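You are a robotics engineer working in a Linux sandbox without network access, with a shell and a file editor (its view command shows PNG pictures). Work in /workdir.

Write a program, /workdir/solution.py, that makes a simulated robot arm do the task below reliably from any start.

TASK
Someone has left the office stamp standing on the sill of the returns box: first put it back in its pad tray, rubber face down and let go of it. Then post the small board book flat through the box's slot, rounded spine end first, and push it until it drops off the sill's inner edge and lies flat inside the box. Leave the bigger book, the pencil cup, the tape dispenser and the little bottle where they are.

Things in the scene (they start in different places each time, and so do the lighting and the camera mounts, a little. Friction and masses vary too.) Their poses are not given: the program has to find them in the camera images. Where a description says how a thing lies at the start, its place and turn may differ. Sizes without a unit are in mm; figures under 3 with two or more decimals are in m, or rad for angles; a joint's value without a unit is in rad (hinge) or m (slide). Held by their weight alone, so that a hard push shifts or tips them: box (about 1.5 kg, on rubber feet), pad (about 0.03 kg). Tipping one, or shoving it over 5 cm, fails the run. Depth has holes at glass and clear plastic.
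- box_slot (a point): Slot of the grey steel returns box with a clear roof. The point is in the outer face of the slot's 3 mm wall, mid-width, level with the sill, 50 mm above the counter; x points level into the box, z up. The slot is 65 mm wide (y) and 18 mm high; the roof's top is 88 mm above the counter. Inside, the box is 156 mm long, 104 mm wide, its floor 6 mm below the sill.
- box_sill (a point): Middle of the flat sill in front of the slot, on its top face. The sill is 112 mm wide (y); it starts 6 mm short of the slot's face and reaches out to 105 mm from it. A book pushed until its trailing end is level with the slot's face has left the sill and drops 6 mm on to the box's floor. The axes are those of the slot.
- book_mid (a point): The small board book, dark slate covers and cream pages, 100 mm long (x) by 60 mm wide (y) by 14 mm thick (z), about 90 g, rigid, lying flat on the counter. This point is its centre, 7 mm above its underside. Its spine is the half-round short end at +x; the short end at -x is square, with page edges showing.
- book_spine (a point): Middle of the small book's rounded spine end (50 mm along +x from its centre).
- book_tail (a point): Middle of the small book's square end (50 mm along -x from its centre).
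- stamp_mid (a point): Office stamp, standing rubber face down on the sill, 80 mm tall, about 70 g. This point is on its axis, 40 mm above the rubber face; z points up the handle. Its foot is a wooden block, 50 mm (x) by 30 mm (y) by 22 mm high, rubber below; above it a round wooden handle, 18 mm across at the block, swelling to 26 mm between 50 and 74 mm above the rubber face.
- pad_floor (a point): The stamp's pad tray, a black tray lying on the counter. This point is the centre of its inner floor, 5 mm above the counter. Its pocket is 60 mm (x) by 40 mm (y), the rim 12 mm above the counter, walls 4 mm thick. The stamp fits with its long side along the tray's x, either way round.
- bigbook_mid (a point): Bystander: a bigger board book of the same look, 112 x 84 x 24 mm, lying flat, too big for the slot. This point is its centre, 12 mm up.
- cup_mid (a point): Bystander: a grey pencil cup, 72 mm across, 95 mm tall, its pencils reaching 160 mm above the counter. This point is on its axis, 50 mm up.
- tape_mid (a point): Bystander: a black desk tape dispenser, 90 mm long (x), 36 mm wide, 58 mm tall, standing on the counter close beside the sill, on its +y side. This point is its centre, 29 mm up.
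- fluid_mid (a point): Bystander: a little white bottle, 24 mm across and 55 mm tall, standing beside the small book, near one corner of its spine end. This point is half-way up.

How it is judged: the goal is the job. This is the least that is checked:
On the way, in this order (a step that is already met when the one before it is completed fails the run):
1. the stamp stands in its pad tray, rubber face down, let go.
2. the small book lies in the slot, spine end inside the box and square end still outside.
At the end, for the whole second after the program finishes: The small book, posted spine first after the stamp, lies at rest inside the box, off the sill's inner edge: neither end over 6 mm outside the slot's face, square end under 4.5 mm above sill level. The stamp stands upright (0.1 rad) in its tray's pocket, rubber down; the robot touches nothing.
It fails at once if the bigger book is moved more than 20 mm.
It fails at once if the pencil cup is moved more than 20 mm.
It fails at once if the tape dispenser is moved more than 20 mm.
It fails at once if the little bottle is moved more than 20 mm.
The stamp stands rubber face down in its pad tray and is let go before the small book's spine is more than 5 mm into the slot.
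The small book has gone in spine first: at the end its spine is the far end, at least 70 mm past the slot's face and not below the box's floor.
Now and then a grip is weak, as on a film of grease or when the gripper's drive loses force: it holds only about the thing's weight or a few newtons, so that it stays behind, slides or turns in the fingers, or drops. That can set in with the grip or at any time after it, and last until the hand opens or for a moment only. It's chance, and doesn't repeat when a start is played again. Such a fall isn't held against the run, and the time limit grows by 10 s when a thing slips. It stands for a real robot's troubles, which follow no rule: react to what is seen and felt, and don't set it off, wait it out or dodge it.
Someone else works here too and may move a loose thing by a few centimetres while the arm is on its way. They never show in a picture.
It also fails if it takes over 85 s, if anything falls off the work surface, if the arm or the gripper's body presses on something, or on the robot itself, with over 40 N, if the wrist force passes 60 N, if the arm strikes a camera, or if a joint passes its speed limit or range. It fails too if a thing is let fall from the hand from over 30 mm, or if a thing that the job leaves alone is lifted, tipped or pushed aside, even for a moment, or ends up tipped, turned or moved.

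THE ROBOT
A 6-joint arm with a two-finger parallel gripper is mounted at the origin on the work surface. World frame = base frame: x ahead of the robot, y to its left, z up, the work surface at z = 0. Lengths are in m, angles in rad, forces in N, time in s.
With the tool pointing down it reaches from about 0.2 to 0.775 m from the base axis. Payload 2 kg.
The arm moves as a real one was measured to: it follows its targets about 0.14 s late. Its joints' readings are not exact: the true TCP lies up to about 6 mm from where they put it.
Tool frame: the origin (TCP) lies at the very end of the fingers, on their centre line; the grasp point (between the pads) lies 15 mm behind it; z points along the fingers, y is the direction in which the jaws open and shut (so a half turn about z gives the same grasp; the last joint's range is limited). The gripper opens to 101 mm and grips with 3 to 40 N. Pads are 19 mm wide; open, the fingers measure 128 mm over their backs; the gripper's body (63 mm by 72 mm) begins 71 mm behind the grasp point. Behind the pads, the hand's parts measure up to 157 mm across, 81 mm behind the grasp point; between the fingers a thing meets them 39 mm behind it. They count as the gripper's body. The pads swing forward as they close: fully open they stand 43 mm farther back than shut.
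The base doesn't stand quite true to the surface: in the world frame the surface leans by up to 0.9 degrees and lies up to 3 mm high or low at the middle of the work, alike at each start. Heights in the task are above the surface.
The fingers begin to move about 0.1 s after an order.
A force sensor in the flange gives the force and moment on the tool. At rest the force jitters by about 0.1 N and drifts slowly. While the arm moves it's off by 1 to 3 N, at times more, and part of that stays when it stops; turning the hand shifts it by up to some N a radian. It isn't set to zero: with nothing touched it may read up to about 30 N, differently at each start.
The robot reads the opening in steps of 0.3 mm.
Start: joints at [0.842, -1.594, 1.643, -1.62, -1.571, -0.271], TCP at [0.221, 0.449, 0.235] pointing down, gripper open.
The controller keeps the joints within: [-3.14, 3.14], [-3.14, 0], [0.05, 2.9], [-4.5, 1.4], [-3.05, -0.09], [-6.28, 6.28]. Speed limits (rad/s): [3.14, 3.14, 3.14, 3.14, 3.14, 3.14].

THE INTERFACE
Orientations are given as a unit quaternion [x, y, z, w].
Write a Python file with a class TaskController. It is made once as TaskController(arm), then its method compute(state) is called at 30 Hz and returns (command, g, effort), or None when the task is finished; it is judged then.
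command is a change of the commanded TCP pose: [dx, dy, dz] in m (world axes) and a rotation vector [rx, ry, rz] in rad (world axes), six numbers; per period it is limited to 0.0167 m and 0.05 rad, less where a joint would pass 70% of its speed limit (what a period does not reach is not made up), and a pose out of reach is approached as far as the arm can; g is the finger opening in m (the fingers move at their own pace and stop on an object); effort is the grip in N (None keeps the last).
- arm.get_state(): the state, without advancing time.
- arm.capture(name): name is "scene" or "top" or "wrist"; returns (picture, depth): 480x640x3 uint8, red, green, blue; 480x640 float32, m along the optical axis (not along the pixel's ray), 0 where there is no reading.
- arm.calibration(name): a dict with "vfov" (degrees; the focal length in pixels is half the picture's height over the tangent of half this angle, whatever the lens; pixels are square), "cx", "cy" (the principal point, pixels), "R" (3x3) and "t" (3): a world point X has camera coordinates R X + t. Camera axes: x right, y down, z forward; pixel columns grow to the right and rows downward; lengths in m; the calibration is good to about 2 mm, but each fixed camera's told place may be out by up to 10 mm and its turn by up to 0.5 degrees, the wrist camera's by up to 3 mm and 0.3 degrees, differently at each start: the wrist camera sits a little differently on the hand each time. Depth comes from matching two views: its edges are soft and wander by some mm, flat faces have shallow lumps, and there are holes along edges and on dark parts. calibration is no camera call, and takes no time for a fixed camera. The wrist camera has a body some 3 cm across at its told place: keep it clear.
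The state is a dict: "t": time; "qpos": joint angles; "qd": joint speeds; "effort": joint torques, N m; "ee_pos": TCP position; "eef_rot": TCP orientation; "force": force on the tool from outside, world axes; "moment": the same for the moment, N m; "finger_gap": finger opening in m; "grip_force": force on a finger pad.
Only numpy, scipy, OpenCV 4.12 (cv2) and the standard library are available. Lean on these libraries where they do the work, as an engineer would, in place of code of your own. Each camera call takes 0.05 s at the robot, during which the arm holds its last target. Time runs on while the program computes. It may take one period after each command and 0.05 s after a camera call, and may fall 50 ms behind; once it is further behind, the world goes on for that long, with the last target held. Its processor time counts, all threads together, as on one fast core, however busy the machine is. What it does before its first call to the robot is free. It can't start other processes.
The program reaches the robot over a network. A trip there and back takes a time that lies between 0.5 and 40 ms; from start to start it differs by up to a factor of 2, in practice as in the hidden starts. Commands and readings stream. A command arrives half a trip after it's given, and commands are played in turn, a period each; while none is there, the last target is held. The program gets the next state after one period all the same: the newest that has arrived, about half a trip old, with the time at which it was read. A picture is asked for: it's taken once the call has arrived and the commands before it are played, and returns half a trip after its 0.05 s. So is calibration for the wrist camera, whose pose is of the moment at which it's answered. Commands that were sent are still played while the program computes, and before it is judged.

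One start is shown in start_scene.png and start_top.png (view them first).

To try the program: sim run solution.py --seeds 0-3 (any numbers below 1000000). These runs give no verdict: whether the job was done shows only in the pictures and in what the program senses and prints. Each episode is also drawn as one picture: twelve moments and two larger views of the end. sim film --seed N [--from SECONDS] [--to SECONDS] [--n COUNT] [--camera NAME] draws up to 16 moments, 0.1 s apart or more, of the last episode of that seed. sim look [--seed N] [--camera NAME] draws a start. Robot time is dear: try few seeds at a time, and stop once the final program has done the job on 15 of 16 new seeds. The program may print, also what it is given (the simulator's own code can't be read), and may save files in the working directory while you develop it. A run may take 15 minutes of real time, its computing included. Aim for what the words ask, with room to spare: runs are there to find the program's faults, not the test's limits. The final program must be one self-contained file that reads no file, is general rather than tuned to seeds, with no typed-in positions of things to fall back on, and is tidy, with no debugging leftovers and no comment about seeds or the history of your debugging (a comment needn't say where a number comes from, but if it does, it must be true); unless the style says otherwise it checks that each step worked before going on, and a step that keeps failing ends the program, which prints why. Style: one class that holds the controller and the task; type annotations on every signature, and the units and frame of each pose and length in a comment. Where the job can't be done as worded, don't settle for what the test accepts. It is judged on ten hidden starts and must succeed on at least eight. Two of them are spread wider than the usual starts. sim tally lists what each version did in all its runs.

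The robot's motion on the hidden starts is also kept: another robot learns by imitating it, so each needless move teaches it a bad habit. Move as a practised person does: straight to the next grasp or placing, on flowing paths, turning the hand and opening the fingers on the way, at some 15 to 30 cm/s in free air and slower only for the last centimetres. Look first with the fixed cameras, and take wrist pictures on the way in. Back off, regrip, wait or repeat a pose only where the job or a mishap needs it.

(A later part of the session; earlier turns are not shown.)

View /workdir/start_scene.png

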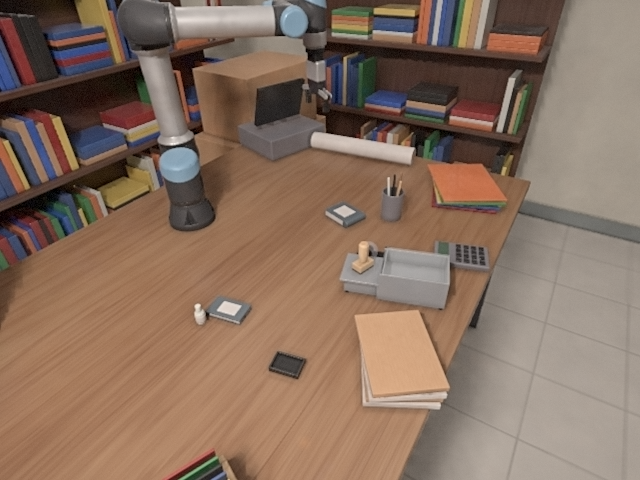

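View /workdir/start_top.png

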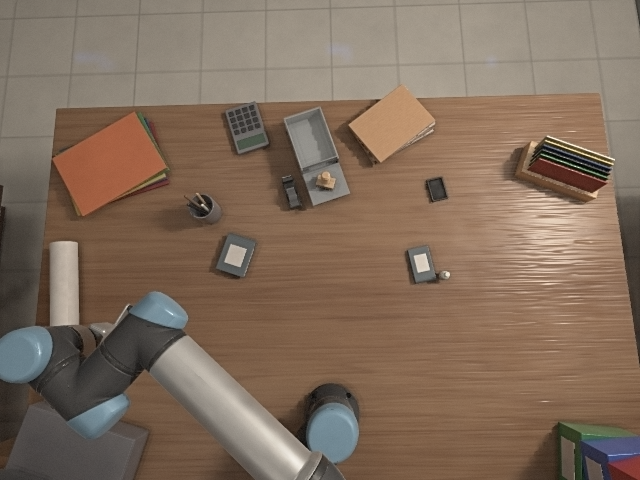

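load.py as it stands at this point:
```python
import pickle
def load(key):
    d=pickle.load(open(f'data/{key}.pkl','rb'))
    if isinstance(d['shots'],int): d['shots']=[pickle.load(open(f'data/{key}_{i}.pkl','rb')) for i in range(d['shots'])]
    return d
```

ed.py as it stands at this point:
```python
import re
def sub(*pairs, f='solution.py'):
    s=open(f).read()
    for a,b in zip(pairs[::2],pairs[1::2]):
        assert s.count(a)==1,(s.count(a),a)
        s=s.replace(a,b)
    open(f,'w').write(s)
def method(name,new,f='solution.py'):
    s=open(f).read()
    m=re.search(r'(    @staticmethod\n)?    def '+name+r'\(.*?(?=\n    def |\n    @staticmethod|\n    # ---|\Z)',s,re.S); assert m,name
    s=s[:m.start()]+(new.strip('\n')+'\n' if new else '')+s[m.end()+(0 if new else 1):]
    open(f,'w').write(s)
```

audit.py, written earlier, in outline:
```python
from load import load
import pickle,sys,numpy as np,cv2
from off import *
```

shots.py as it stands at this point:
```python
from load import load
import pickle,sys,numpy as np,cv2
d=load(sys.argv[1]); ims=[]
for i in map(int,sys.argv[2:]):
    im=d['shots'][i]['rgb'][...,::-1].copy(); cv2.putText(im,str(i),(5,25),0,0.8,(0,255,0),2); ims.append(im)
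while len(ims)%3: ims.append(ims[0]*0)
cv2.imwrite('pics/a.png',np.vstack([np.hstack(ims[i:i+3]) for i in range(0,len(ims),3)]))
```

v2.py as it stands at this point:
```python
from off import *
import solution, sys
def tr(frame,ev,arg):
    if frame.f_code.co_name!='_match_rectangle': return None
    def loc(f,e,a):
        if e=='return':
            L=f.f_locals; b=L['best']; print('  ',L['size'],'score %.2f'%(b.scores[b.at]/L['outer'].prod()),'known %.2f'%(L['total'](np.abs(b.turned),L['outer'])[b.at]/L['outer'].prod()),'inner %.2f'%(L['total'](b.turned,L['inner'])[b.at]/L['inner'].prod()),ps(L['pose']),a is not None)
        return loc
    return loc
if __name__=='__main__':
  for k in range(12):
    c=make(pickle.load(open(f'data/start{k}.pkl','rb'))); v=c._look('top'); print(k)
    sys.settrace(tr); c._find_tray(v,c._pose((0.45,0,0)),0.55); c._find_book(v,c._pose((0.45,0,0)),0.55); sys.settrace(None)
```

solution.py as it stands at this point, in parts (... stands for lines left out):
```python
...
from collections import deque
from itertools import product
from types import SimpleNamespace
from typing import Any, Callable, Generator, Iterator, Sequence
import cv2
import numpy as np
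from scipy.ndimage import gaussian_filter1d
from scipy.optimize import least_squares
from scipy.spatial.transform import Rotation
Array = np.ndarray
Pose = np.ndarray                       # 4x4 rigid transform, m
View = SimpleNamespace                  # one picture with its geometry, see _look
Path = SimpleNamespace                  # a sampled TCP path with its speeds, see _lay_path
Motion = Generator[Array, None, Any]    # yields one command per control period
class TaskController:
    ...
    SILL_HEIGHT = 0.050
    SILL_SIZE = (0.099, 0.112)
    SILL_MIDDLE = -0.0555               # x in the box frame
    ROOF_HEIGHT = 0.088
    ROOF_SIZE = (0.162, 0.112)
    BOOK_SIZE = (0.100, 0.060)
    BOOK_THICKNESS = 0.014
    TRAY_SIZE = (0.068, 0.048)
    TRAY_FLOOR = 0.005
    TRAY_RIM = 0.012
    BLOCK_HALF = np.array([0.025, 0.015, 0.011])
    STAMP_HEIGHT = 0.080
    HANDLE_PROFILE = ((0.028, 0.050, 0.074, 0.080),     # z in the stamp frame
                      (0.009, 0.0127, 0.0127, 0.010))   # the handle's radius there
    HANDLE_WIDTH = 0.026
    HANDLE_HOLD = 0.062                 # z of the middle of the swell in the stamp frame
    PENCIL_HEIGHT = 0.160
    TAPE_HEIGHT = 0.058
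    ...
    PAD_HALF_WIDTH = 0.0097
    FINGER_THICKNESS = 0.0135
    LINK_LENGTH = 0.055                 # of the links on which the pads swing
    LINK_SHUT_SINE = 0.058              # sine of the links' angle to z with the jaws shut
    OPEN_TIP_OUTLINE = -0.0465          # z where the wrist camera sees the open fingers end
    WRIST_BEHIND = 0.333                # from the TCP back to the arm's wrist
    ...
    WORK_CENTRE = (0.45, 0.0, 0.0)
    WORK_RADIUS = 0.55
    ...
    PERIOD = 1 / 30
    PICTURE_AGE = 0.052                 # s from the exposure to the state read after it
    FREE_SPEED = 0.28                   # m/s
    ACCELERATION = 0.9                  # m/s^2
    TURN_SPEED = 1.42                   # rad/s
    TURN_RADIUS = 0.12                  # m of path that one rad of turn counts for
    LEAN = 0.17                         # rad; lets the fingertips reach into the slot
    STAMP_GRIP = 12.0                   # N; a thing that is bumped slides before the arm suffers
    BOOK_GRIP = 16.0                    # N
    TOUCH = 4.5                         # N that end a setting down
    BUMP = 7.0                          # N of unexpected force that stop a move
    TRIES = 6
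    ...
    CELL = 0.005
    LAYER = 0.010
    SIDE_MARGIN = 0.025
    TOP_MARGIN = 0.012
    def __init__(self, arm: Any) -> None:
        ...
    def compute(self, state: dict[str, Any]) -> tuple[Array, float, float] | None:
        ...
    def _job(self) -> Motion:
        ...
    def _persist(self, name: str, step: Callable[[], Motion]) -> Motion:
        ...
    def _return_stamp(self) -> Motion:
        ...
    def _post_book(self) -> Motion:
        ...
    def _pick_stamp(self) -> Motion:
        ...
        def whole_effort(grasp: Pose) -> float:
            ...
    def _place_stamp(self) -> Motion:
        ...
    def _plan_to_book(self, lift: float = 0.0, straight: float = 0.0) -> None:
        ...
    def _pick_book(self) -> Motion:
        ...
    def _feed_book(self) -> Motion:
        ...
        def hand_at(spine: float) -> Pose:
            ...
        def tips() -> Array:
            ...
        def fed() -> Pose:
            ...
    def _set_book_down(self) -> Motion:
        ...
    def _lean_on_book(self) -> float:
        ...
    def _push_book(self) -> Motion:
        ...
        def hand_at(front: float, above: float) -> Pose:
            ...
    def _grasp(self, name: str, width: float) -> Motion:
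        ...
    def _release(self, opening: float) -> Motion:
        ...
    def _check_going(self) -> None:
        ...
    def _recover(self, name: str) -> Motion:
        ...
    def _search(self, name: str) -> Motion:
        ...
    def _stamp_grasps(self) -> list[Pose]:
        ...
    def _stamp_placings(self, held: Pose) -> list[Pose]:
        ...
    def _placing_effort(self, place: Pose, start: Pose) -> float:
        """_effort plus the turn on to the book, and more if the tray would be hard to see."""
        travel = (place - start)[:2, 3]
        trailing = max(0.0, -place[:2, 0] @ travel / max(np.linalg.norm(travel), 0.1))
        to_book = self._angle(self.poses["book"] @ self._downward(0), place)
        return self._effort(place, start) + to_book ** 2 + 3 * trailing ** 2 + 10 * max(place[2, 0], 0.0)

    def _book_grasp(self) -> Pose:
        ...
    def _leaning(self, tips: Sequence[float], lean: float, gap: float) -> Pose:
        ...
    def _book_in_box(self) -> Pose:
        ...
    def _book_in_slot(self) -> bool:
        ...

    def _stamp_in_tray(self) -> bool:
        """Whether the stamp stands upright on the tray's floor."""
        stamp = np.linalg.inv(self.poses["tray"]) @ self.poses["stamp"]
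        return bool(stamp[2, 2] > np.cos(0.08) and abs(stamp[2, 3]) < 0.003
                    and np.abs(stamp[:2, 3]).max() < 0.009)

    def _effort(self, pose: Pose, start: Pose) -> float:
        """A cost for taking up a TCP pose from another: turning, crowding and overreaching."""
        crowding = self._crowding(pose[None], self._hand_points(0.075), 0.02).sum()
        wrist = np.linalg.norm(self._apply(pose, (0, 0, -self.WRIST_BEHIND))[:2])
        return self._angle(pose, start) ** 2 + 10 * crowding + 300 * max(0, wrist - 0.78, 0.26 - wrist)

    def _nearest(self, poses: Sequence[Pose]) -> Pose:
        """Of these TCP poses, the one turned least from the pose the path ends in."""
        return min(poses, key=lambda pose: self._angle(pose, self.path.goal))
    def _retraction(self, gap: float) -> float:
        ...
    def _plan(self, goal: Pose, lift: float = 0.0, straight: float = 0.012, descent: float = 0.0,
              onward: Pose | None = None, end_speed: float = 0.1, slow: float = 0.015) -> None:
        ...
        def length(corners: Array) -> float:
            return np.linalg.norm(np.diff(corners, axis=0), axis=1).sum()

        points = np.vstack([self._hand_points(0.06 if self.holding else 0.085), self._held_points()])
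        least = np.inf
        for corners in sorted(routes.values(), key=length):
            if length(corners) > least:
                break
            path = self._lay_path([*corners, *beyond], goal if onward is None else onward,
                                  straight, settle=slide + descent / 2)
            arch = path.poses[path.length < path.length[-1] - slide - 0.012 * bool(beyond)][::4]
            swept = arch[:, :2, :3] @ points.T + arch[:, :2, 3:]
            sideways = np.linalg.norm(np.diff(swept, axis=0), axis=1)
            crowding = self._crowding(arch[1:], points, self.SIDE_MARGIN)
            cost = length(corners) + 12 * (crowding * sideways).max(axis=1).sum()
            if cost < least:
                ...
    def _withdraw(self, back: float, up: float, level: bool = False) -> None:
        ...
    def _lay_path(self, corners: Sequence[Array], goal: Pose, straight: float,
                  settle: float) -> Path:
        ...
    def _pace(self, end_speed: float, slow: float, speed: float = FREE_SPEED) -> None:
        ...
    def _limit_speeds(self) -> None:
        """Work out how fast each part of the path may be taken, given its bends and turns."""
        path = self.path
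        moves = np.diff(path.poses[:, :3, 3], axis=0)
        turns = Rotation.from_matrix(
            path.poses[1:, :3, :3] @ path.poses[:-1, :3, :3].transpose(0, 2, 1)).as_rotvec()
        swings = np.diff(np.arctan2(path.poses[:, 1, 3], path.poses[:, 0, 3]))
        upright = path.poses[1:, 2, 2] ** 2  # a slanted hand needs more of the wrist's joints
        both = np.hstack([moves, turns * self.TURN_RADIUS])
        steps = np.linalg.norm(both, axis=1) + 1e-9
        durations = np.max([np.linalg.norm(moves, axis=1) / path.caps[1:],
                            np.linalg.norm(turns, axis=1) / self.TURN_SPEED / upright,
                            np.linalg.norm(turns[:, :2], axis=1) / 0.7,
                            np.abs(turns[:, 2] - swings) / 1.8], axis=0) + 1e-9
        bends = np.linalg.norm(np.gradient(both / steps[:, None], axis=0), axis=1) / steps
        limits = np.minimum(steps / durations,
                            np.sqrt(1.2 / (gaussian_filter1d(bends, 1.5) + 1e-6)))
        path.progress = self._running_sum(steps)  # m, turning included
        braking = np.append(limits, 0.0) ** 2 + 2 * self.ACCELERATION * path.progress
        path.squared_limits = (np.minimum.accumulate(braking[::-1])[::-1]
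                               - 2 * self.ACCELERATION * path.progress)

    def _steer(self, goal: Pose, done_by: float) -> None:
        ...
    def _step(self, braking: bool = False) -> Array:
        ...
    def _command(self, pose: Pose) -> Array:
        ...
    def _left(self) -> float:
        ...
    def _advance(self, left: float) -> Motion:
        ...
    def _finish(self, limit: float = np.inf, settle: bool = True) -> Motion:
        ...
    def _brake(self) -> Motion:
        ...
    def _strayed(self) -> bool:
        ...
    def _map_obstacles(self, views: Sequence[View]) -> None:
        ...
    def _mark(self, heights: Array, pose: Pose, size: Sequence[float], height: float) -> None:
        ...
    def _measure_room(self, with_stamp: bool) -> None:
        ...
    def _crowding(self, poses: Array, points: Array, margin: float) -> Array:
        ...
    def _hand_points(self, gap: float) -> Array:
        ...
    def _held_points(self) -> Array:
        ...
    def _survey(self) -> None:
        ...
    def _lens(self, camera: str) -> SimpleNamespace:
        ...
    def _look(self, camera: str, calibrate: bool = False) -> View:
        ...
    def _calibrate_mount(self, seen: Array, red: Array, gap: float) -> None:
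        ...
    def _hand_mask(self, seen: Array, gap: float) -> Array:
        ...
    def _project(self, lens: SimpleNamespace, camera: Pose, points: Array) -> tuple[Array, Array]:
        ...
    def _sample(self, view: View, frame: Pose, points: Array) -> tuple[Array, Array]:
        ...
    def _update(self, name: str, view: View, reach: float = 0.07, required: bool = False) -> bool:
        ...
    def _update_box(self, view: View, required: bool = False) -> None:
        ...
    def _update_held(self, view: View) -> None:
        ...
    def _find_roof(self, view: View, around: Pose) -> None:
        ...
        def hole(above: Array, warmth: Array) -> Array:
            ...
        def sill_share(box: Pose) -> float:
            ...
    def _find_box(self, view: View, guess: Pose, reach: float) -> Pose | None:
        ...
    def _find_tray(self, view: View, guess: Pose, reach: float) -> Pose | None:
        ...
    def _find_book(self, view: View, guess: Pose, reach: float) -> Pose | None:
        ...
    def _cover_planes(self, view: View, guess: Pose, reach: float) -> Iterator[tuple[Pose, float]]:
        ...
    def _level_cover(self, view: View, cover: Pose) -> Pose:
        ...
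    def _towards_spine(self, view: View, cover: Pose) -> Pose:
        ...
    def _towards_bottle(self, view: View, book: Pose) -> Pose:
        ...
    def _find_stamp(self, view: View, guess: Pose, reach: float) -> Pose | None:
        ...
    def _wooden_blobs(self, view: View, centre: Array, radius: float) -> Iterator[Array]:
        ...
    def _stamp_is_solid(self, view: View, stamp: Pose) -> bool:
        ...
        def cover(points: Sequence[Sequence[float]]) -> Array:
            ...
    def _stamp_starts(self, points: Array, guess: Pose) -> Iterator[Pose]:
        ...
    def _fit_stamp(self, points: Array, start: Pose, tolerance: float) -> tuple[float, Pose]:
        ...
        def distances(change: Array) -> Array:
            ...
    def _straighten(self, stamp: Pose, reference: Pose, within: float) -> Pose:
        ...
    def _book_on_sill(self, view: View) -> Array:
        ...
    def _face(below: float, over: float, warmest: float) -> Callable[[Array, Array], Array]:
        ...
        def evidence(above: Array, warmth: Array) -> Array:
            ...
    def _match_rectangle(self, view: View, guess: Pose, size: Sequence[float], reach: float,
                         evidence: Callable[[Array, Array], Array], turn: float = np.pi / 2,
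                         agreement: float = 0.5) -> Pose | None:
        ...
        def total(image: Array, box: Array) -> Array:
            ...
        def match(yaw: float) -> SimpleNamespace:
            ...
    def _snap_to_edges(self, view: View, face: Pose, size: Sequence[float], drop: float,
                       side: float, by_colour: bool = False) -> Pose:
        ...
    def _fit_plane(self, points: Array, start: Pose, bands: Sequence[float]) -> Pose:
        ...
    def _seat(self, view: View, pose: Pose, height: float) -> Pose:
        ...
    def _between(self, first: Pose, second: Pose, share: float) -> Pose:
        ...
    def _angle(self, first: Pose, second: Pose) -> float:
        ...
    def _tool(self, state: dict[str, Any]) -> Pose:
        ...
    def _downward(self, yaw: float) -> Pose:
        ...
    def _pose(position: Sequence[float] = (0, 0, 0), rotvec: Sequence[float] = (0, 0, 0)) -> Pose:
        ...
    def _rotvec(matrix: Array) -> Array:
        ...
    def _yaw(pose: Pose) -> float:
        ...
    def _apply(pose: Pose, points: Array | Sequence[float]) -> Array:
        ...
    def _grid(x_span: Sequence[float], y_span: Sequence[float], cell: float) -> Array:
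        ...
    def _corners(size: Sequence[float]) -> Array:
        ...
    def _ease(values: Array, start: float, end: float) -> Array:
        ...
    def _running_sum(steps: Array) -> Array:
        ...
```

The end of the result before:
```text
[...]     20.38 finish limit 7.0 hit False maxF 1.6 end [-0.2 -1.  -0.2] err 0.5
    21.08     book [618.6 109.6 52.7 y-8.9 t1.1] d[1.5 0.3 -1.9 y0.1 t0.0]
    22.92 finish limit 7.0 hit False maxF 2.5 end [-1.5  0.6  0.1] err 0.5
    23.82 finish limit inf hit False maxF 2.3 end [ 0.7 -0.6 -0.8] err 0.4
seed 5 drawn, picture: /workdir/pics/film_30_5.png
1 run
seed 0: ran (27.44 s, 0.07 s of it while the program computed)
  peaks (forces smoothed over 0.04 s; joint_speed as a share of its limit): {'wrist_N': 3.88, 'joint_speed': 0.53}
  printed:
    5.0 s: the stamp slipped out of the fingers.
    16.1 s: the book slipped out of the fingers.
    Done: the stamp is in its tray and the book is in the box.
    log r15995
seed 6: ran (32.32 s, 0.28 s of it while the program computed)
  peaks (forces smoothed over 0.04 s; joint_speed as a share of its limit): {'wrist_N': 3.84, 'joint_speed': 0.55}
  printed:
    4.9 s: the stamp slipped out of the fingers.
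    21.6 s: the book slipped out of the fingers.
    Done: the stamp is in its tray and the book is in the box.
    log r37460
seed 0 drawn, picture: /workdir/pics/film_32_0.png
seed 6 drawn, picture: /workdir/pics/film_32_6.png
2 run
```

```bash
cd /workdir; python3 - <<'E'
from load import load
import numpy as np
d=load('r56476')
for a,b in ((12.3,12.9),(15.6,16.2)):
    print([(round(l[0]['finger_gap']*1e3,1),round(float(l[0]['grip_force']),1),round(float(l[0]['ee_pos'][2])*1e3)) for l in d['log'] if a<l[0]['t']<b])
for k in ('r15995','r37460'): print('\n'.join(l[:110] for l in load(k)['lines'] if 'NOT' in l or 'stamp' in l or 'book' in l or 'REC' in l))
E
sim tally | tail -8
```

View /workdir/pics/film_32_6.png

```text
[(70.5, 0.0, -6), (66.4, 0.0, -6), (62.1, 0.0, -6), (59.3, 15.7, -6), (59.3, 16.4, -6), (59.3, 16.5, -6), (59.3, 16.5, -6), (59.3, 16.4, -6), (59.3, 17.5, -5), (59.3, 17.5, -5), (59.6, 8.4, -4), (59.6, 5.8, -2), (59.6, 3.3, 1), (58.8, 3.3, 4), (53.4, 0.0, 8), (47.4, 0.0, 12), (41.5, 0.0, 17), (35.2, 0.0, 20)]
[(62.1, 0.0, -6), (59.3, 15.8, -6), (59.3, 16.5, -6), (59.3, 16.5, -6), (59.3, 16.5, -6), (59.3, 16.4, -6), (59.3, 17.5, -5), (59.3, 17.5, -5), (59.3, 17.5, -4), (59.3, 17.5, -2), (59.3, 17.5, 1), (59.3, 17.5, 4), (59.3, 17.5, 8), (59.3, 17.5, 13), (59.3, 17.5, 17), (59.3, 17.5, 21), (59.3, 17.5, 25), (59.3, 17.5, 28)]
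2.03     stamp [479.3 18.8 48.9 y112.8 t1.4] d[6.4 8.8 0.3 y-4.5 t1.4]
2.56     stamp [481.9 17.7 48.4 y114.5 t1.4] d[-2.0 -2.0 -0.4 y1.7 t0.1]
3.66 grasped stamp gap 25.2 grip 13.4
5.03 RECOVER
5.69     box NOT FOUND
5.69     stamp [545.8 -150.8 -0.8 y105.9 t1.1] d[48.5 -20.4 -121.9 y-23.1 t0.6]
6.22     box NOT FOUND
6.22     stamp [545.8 -151.5 -0.5 y107.3 t1.1] d[-0.7 0.2 0.3 y1.4 t0.1]
6.76     box NOT FOUND
6.76     stamp [545.5 -151.0 -0.2 y106.6 t1.2] d[0.5 0.2 0.3 y-0.7 t0.1]
7.86 grasped stamp gap 25.2 grip 13.4
10.62     stamp [623.4 -352.0 5.2 y139.6 t1.0] d[0.3 -0.5 -2.2 y-0.5 t0.1]
13.35     book [511.2 391.3 -1.3 y177.0 t1.5] d[-3.5 -2.2 -8.3 y-3.0 t1.5]
14.02     book [510.9 392.2 -0.5 y176.9 t1.6] d[0.3 -0.8 0.9 y-0.1 t0.1]
14.88 grasped book gap 59.3 grip 16.9
16.12 RECOVER
16.88     box NOT FOUND
16.88     book [508.9 326.5 -0.5 y110.5 t1.5] d[15.1 -18.3 -126.6 y-3.4 t1.1]
17.38     book [509.2 326.7 0.2 y110.2 t1.5] d[0.1 -0.4 0.7 y-0.2 t0.0]
18.01     book [509.7 327.7 0.3 y110.5 t1.6] d[0.7 -0.8 0.1 y0.3 t0.1]
18.88 grasped book gap 59.3 grip 16.2
23.44     book [522.0 2.8 53.9 y-19.4 t0.9] d[1.7 0.3 -2.1 y0.2 t0.0]
1.88     stamp [454.9 63.1 47.3 y-104.1 t1.3] d[-2.0 0.8 -2.5 y-28.1 t1.3]
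2.45     stamp [455.5 63.3 47.9 y-102.4 t1.3] d[-0.4 0.5 0.6 y1.6 t0.1]
3.56 grasped stamp gap 25.2 grip 12.8
4.89 RECOVER
5.59     box NOT FOUND
5.59     stamp NOT FOUND
5.59     stamp [602.8 -204.5 28.1 y135.9 t75.1] d[-10.5 84.8 -131.8 y-102.8 t75.7]
7.53     box NOT FOUND
7.53     stamp [600.3 -198.9 28.8 y167.8 t76.1] d[1.0 4.7 -4.0 y-8.8 t2.0]
8.34     box NOT FOUND
8.34     stamp [600.7 -198.4 29.5 y168.2 t76.5] d[-0.7 0.7 0.1 y-0.1 t0.7]
9.43 grasped stamp gap 24.9 grip 12.6
12.46     tray NOT FOUND
14.62     stamp [479.0 -388.1 7.3 y29.9 t0.4] d[-0.9 0.7 -2.0 y1.9 t0.1]
18.76     book [518.8 368.1 -1.2 y96.3 t1.5] d[1.3 -0.0 -8.2 y4.6 t1.5]
19.43     book [519.0 369.3 -1.3 y96.4 t1.5] d[1.2 -0.4 -0.1 y0.2 t0.0]
20.35 grasped book gap 59.3 grip 16.6
21.62 RECOVER
22.48     book [489.0 252.9 13.0 y40.8 t17.0] d[27.7 21.1 -110.9 y9.3 t16.0]
23.12     book [489.2 253.1 12.3 y41.8 t17.3] d[0.5 0.1 -0.6 y0.9 t0.2]
23.77     book [490.9 253.2 14.1 y41.2 t17.4] d[0.8 -1.1 2.1 y-0.6 t0.4]
24.64 grasped book gap 59.3 grip 16.9
28.06     book [488.1 81.2 53.1 y-5.1 t1.1] d[1.2 0.0 -2.2 y0.1 t0.0]
version 7, dev.py: 8 runs, on seeds 1-7,9; peak wrist force 6 N, highest fall 0 mm, largest shift of a thing to be left alone 0 mm
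version 8, dev.py: 1 runs, on seeds 3; peak wrist force 16 N, highest fall 81 mm, largest shift of a thing to be left alone 0 mm
version 9, dev.py: 1 runs, on seeds 3; peak wrist force 14 N, highest fall 58 mm, largest shift of a thing to be left alone 0 mm
version 10, dev.py: 1 runs, on seeds 5; peak wrist force 19 N, highest fall 0 mm, largest shift of a thing to be left alone 0 mm
version 11, dev.py: 1 runs, on seeds 1; peak wrist force 5 N, highest fall 2 mm, largest shift of a thing to be left alone 0 mm
version 12, dev.py: 1 runs, on seeds 5; peak wrist force 19 N, highest fall 1 mm, largest shift of a thing to be left alone 0 mm
version 13, dev.py: 2 runs, on seeds 0,6; peak wrist force 4 N, highest fall 108 mm, largest shift of a thing to be left alone 63 mm
The program as it stands hasn't run.
```

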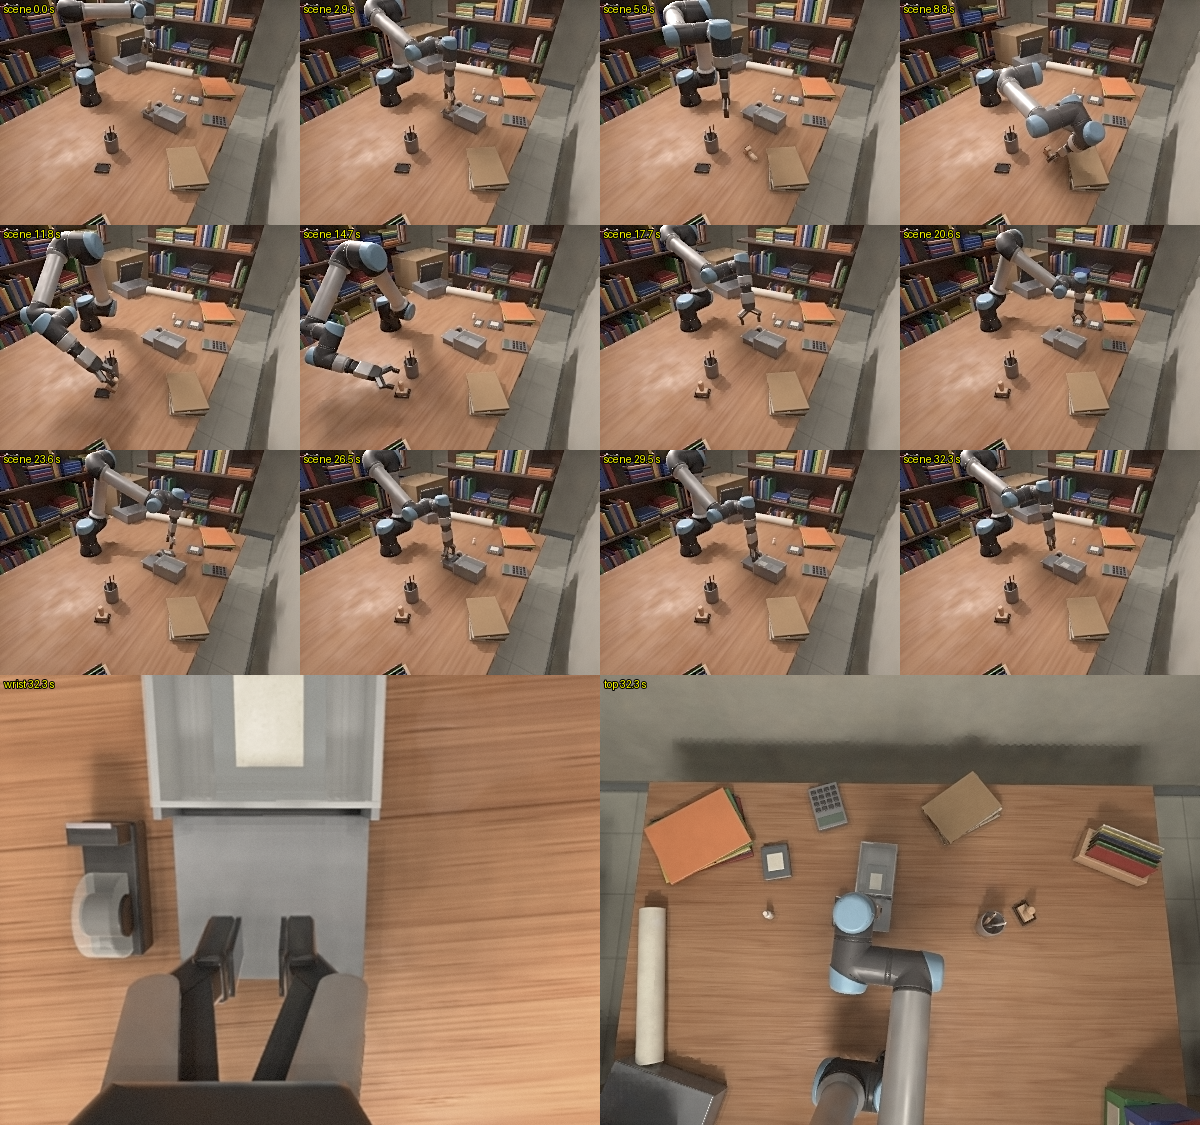

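```bash
cd /workdir; cat > e.py <<'E'
from ed import *
sub('''    def _effort(self, pose: Pose, start: Pose) -> float:
        """A cost for taking up a TCP pose from another: turning, crowding and overreaching."""
        crowding = self._crowding(pose[None], self._hand_points(0.075), 0.02).sum()
''','''    def _effort(self, pose: Pose, start: Pose, margin: float = 0.02) -> float:
        """A cost for a TCP pose: the turn from `start`, obstacles within `margin` m, overreach."""
        crowding = self._crowding(pose[None], self._hand_points(0.075), margin).sum()
''','return self._effort(place, start) + to_book ** 2 + 3 * trailing ** 2 + 10 * max(place[2, 0], 0.0)',
'''return (self._effort(place, start, margin=0.045) + to_book ** 2 + 3 * trailing ** 2
                + 10 * max(place[2, 0], 0.0))''',
'''            cost = length(corners) + 12 * (crowding * sideways).max(axis=1).sum()
''','''            radii = np.linalg.norm(arch[:, :2, 3], axis=1)
            cost = (length(corners) + 12 * (crowding * sideways).max(axis=1).sum()
                    + 3 * (min(radii[0], radii[-1], 0.3) - min(radii.min(), 0.3)))
''','''                            np.abs(turns[:, 2] - swings) / 1.8]''','''                            np.abs(swings) / 1.4,
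                            np.abs(turns[:, 2] - swings) / 1.8]''')
E
python3 e.py; cat > v7.py <<'E'
from audit import *
flip=TC._pose(rotvec=(0,0,np.pi))
for key in "r37456 r56476 r14260 r73326 r95568 r37460 r51808 r87376 r15995 r29672".split():
    d=load(key); out=[]
    for i,sh in enumerate(d['shots']):
        if i<4 or sh['name']!='wrist': continue
        c,v=replay(d,i); g=v.tool@c.held if c.holding=='book' else c.poses['book']
        if c.holding=='stamp' or np.linalg.norm((g-v.tool)[:2,3])>0.1 or g[0,3]>0 and c._book_in_slot(): continue
        a=c._find_book(v,g,0.07); b=c._find_book(v,g@flip,0.07)
        if a is None or b is None: continue
        out.append(f"{'H' if c.holding else ''}{v.tool[2,3]*1e3:.0f}:{'ok' if a[:3,0]@g[:3,0]>0 else 'WRONG'}/{'flips' if b[:3,0]@g[:3,0]>0 else '-'}")
    print(key,*out)
# things hidden from the top camera at the start
for k in range(12):
    d=pickle.load(open(f'data/start{k}.pkl','rb')); c=make(d); c._survey(); P=dict(c.poses); s=str(k)
    for n in ('book','tray'):
        d=pickle.load(open(f'data/start{k}.pkl','rb')); c=make(d); L=c._lens('top'); px=c._project(L,L.pose,P[n][:3,3])[0].astype(int)
        cv2.circle(d['top'][1],tuple(px.tolist()),33 if n=='book' else 22,0.7,-1)
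        try: c._survey(); s+=f' | {n} {len(c.lenses)} '+ps(np.linalg.inv(P[n])@c.poses[n])
        except RuntimeError as e: s+=f' | {e}'
    print(s)
E
python3 v7.py; python3 shots.py r15995 10 11 12 13 14 15;  cat >> inject.py <<'E'
    def _lean_on_book(s):
        if DROP.get('shift') and 'shift' not in s.done: s.done.add('shift'); return 0.6
        return super()._lean_on_book()
E
. ./inj.sh; inj "{}" "{'book':(0,0.005,0)}" 2 | grep -v '^    [0-9.]* [^f]' | cut -c1-150;  inj "{'shift':1}" "{}" 9 | grep -v '^    [0-9.]* [^f]' | cut -c1-150
```

View /workdir/pics/a.png

```text
r37456 81:ok/- 30:ok/flips H85:ok/- H65:ok/- 150:ok/- 148:ok/- 76:ok/- 150:ok/- 148:ok/- 77:ok/- H112:ok/- H64:ok/-
r56476 83:ok/- 32:ok/flips 123:ok/flips 109:ok/flips 31:ok/flips H91:ok/- H62:ok/-
r14260 82:ok/flips 20:ok/flips 108:ok/- 45:ok/flips H111:ok/- H64:ok/-
r73326 87:ok/- 24:ok/flips H99:ok/- H60:ok/-
r95568 81:ok/- 23:ok/flips H106:ok/- H62:ok/-
r37460 89:ok/- 22:ok/flips 150:ok/- 111:ok/flips 32:ok/flips H103:ok/- H64:ok/-
r51808 82:ok/flips 31:ok/flips 135:ok/flips 115:ok/flips 30:ok/flips H89:ok/- H61:ok/-
r87376 82:ok/flips 28:ok/flips H101:ok/- H65:ok/-
r15995 81:ok/- 21:ok/flips 149:ok/flips 110:ok/flips 21:ok/flips H101:ok/flips H65:ok/flips
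r29672 83:ok/- 33:ok/flips H128:ok/- H75:ok/-
0 | book 3 [7.7 10.9 0.0 yaw -3.0 tilt 0.0] | tray 3 [5.4 -4.9 0.0 yaw 6.1 tilt 0.0]
1 | book 2 [-526.3 -67.6 0.0 yaw 121.9 tilt 0.0] | tray 3 [270.1 -10.5 0.0 yaw 42.8 tilt 0.0]
2 | book 2 [414.6 -533.4 0.0 yaw -173.9 tilt 0.0] | tray 3 [13.9 -17.8 0.0 yaw -9.2 tilt 0.0]
3 | book 2 [-257.3 -131.9 0.0 yaw 146.4 tilt 0.0] | tray 2 [347.4 568.9 0.0 yaw 12.2 tilt 0.0]
4 | book 2 [-276.7 401.9 0.0 yaw 60.8 tilt 0.0] | tray 3 [3.1 -5.7 0.0 yaw -3.0 tilt 0.0]
5 | book 2 [-383.2 -343.5 0.0 yaw 88.3 tilt 0.0] | tray 3 [4.0 -8.0 0.0 yaw -0.0 tilt 0.0]
6 | book 2 [-137.0 -297.2 -0.0 yaw -168.0 tilt 0.0] | tray 2 [605.1 437.4 0.0 yaw -9.2 tilt 0.0]
7 | book 3 [-4.0 -4.0 0.0 yaw 0.0 tilt 0.0] | tray 3 [-1.1 6.5 0.0 yaw -9.2 tilt 0.0]
8 | book 2 [-323.7 91.1 0.0 yaw 106.7 tilt 0.0] | tray 2 [253.2 766.5 0.0 yaw -64.2 tilt 0.0]
9 | book 3 [8.0 -8.0 0.0 yaw 0.0 tilt 0.0] | tray 2 [-10.6 -11.3 -2.3 yaw 1.0 tilt 1.2]
10 | book 3 [-8.3 -6.0 -0.0 yaw -8.9 tilt 0.0] | tray 2 [13.0 -3.2 -3.5 yaw 0.2 tilt 1.5]
11 | book 2 [-212.1 -116.0 0.0 yaw -131.1 tilt 0.0] | tray 2 [335.9 760.4 0.0 yaw -64.2 tilt 0.0]
seed 2: ran (20.75 s, 0.07 s of it while the program computed)
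  peaks (forces smoothed over 0.04 s; joint_speed as a share of its limit): {'wrist_N': 9.68, 'joint_speed': 0.42}; upsets: ['pad was moved 19 mm at 4
  printed:
    Done: the stamp is in its tray and the book is in the box.
    log r73326
    2.89 finish limit 7.0 hit False maxF 1.5 end [-1.   0.3 -1.2] err 5.4
    6.03 finish limit 4.5 hit False maxF 1.3 end [0.1 0.2 0.3] err 0.4
    8.52 finish limit 7.0 hit False maxF 1.5 end [ 0.6 -0.  -0.4] err 5.5
    12.93 finish limit 7.0 hit True maxF 11.7 end [-0.5  0.2 -0.7] err 4.3
    13.76 finish limit inf hit False maxF 3.9 end [ 1.9 -1.9 -1.9] err 0.6
    15.93 finish limit 7.0 hit False maxF 1.2 end [-0.2  0.5 -0. ] err 0.5
    18.47 finish limit 7.0 hit False maxF 2.5 end [-1.6  1.1  1.5] err 0.5
    19.37 finish limit inf hit False maxF 3.0 end [ 1.  -0.7 -1.1] err 0.4
seed 2 drawn, picture: /workdir/pics/film_33_2.png
1 run
seed 9: ran (38.41 s, 0.92 s of it while the program computed)
  peaks (forces smoothed over 0.04 s; joint_speed as a share of its limit): {'wrist_N': 4.31, 'joint_speed': 0.6}; upsets: ['pad was moved 22 mm at 4.
  printed:
    Done: the stamp is in its tray and the book is in the box.
    log r87376
    3.19 finish limit 7.0 hit False maxF 1.4 end [ 0.   0.5 -1.3] err 5.2
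    6.36 finish limit 4.5 hit False maxF 1.2 end [-0.4  0.4 -0. ] err 0.4
    7.72 finish limit inf hit False maxF 1.6 end [ 0.2 -0.   0.5] err 0.5
    9.36 finish limit inf hit False maxF 2.1 end [ 0.4  0.6 -1. ] err 0.5
    11.43 finish limit 7.0 hit False maxF 1.8 end [ 0.8 -0.7 -0.3] err 4.8
    13.83 finish limit 4.5 hit False maxF 1.2 end [ 0.9  0.4 -0.1] err 0.6
    15.20 finish limit inf hit False maxF 2.4 end [0.3 0.2 0.8] err 0.5
    16.88 finish limit inf hit False maxF 2.0 end [-0.3 -0.9 -0.7] err 0.5
    19.14 finish limit inf hit False maxF 3.3 end [ 0.9 -3.1  0.1] err 0.4
    23.27 finish limit 7.0 hit False maxF 2.1 end [-0.2 -0.  -0.2] err 5.2
    28.71 finish limit 4.5 hit False maxF 1.6 end [-0.3 -0.3  0.4] err 0.4
    29.74 finish limit inf hit False maxF 1.7 end [-0.4  0.5  0.7] err 0.6
    31.05 finish limit 7.0 hit False maxF 1.9 end [-1.5  0.7 -0.4] err 3.3
    33.65 finish limit 7.0 hit False maxF 1.6 end [-0.  -0.3 -0.2] err 0.6
    36.08 finish limit 7.0 hit False maxF 2.0 end [-0.7  0.5 -0.1] err 0.6
    36.98 finish limit inf hit False maxF 2.3 end [ 0.7 -0.3 -0. ] err 0.5
seed 9 drawn, picture: /workdir/pics/film_34_9.png
1 run
```

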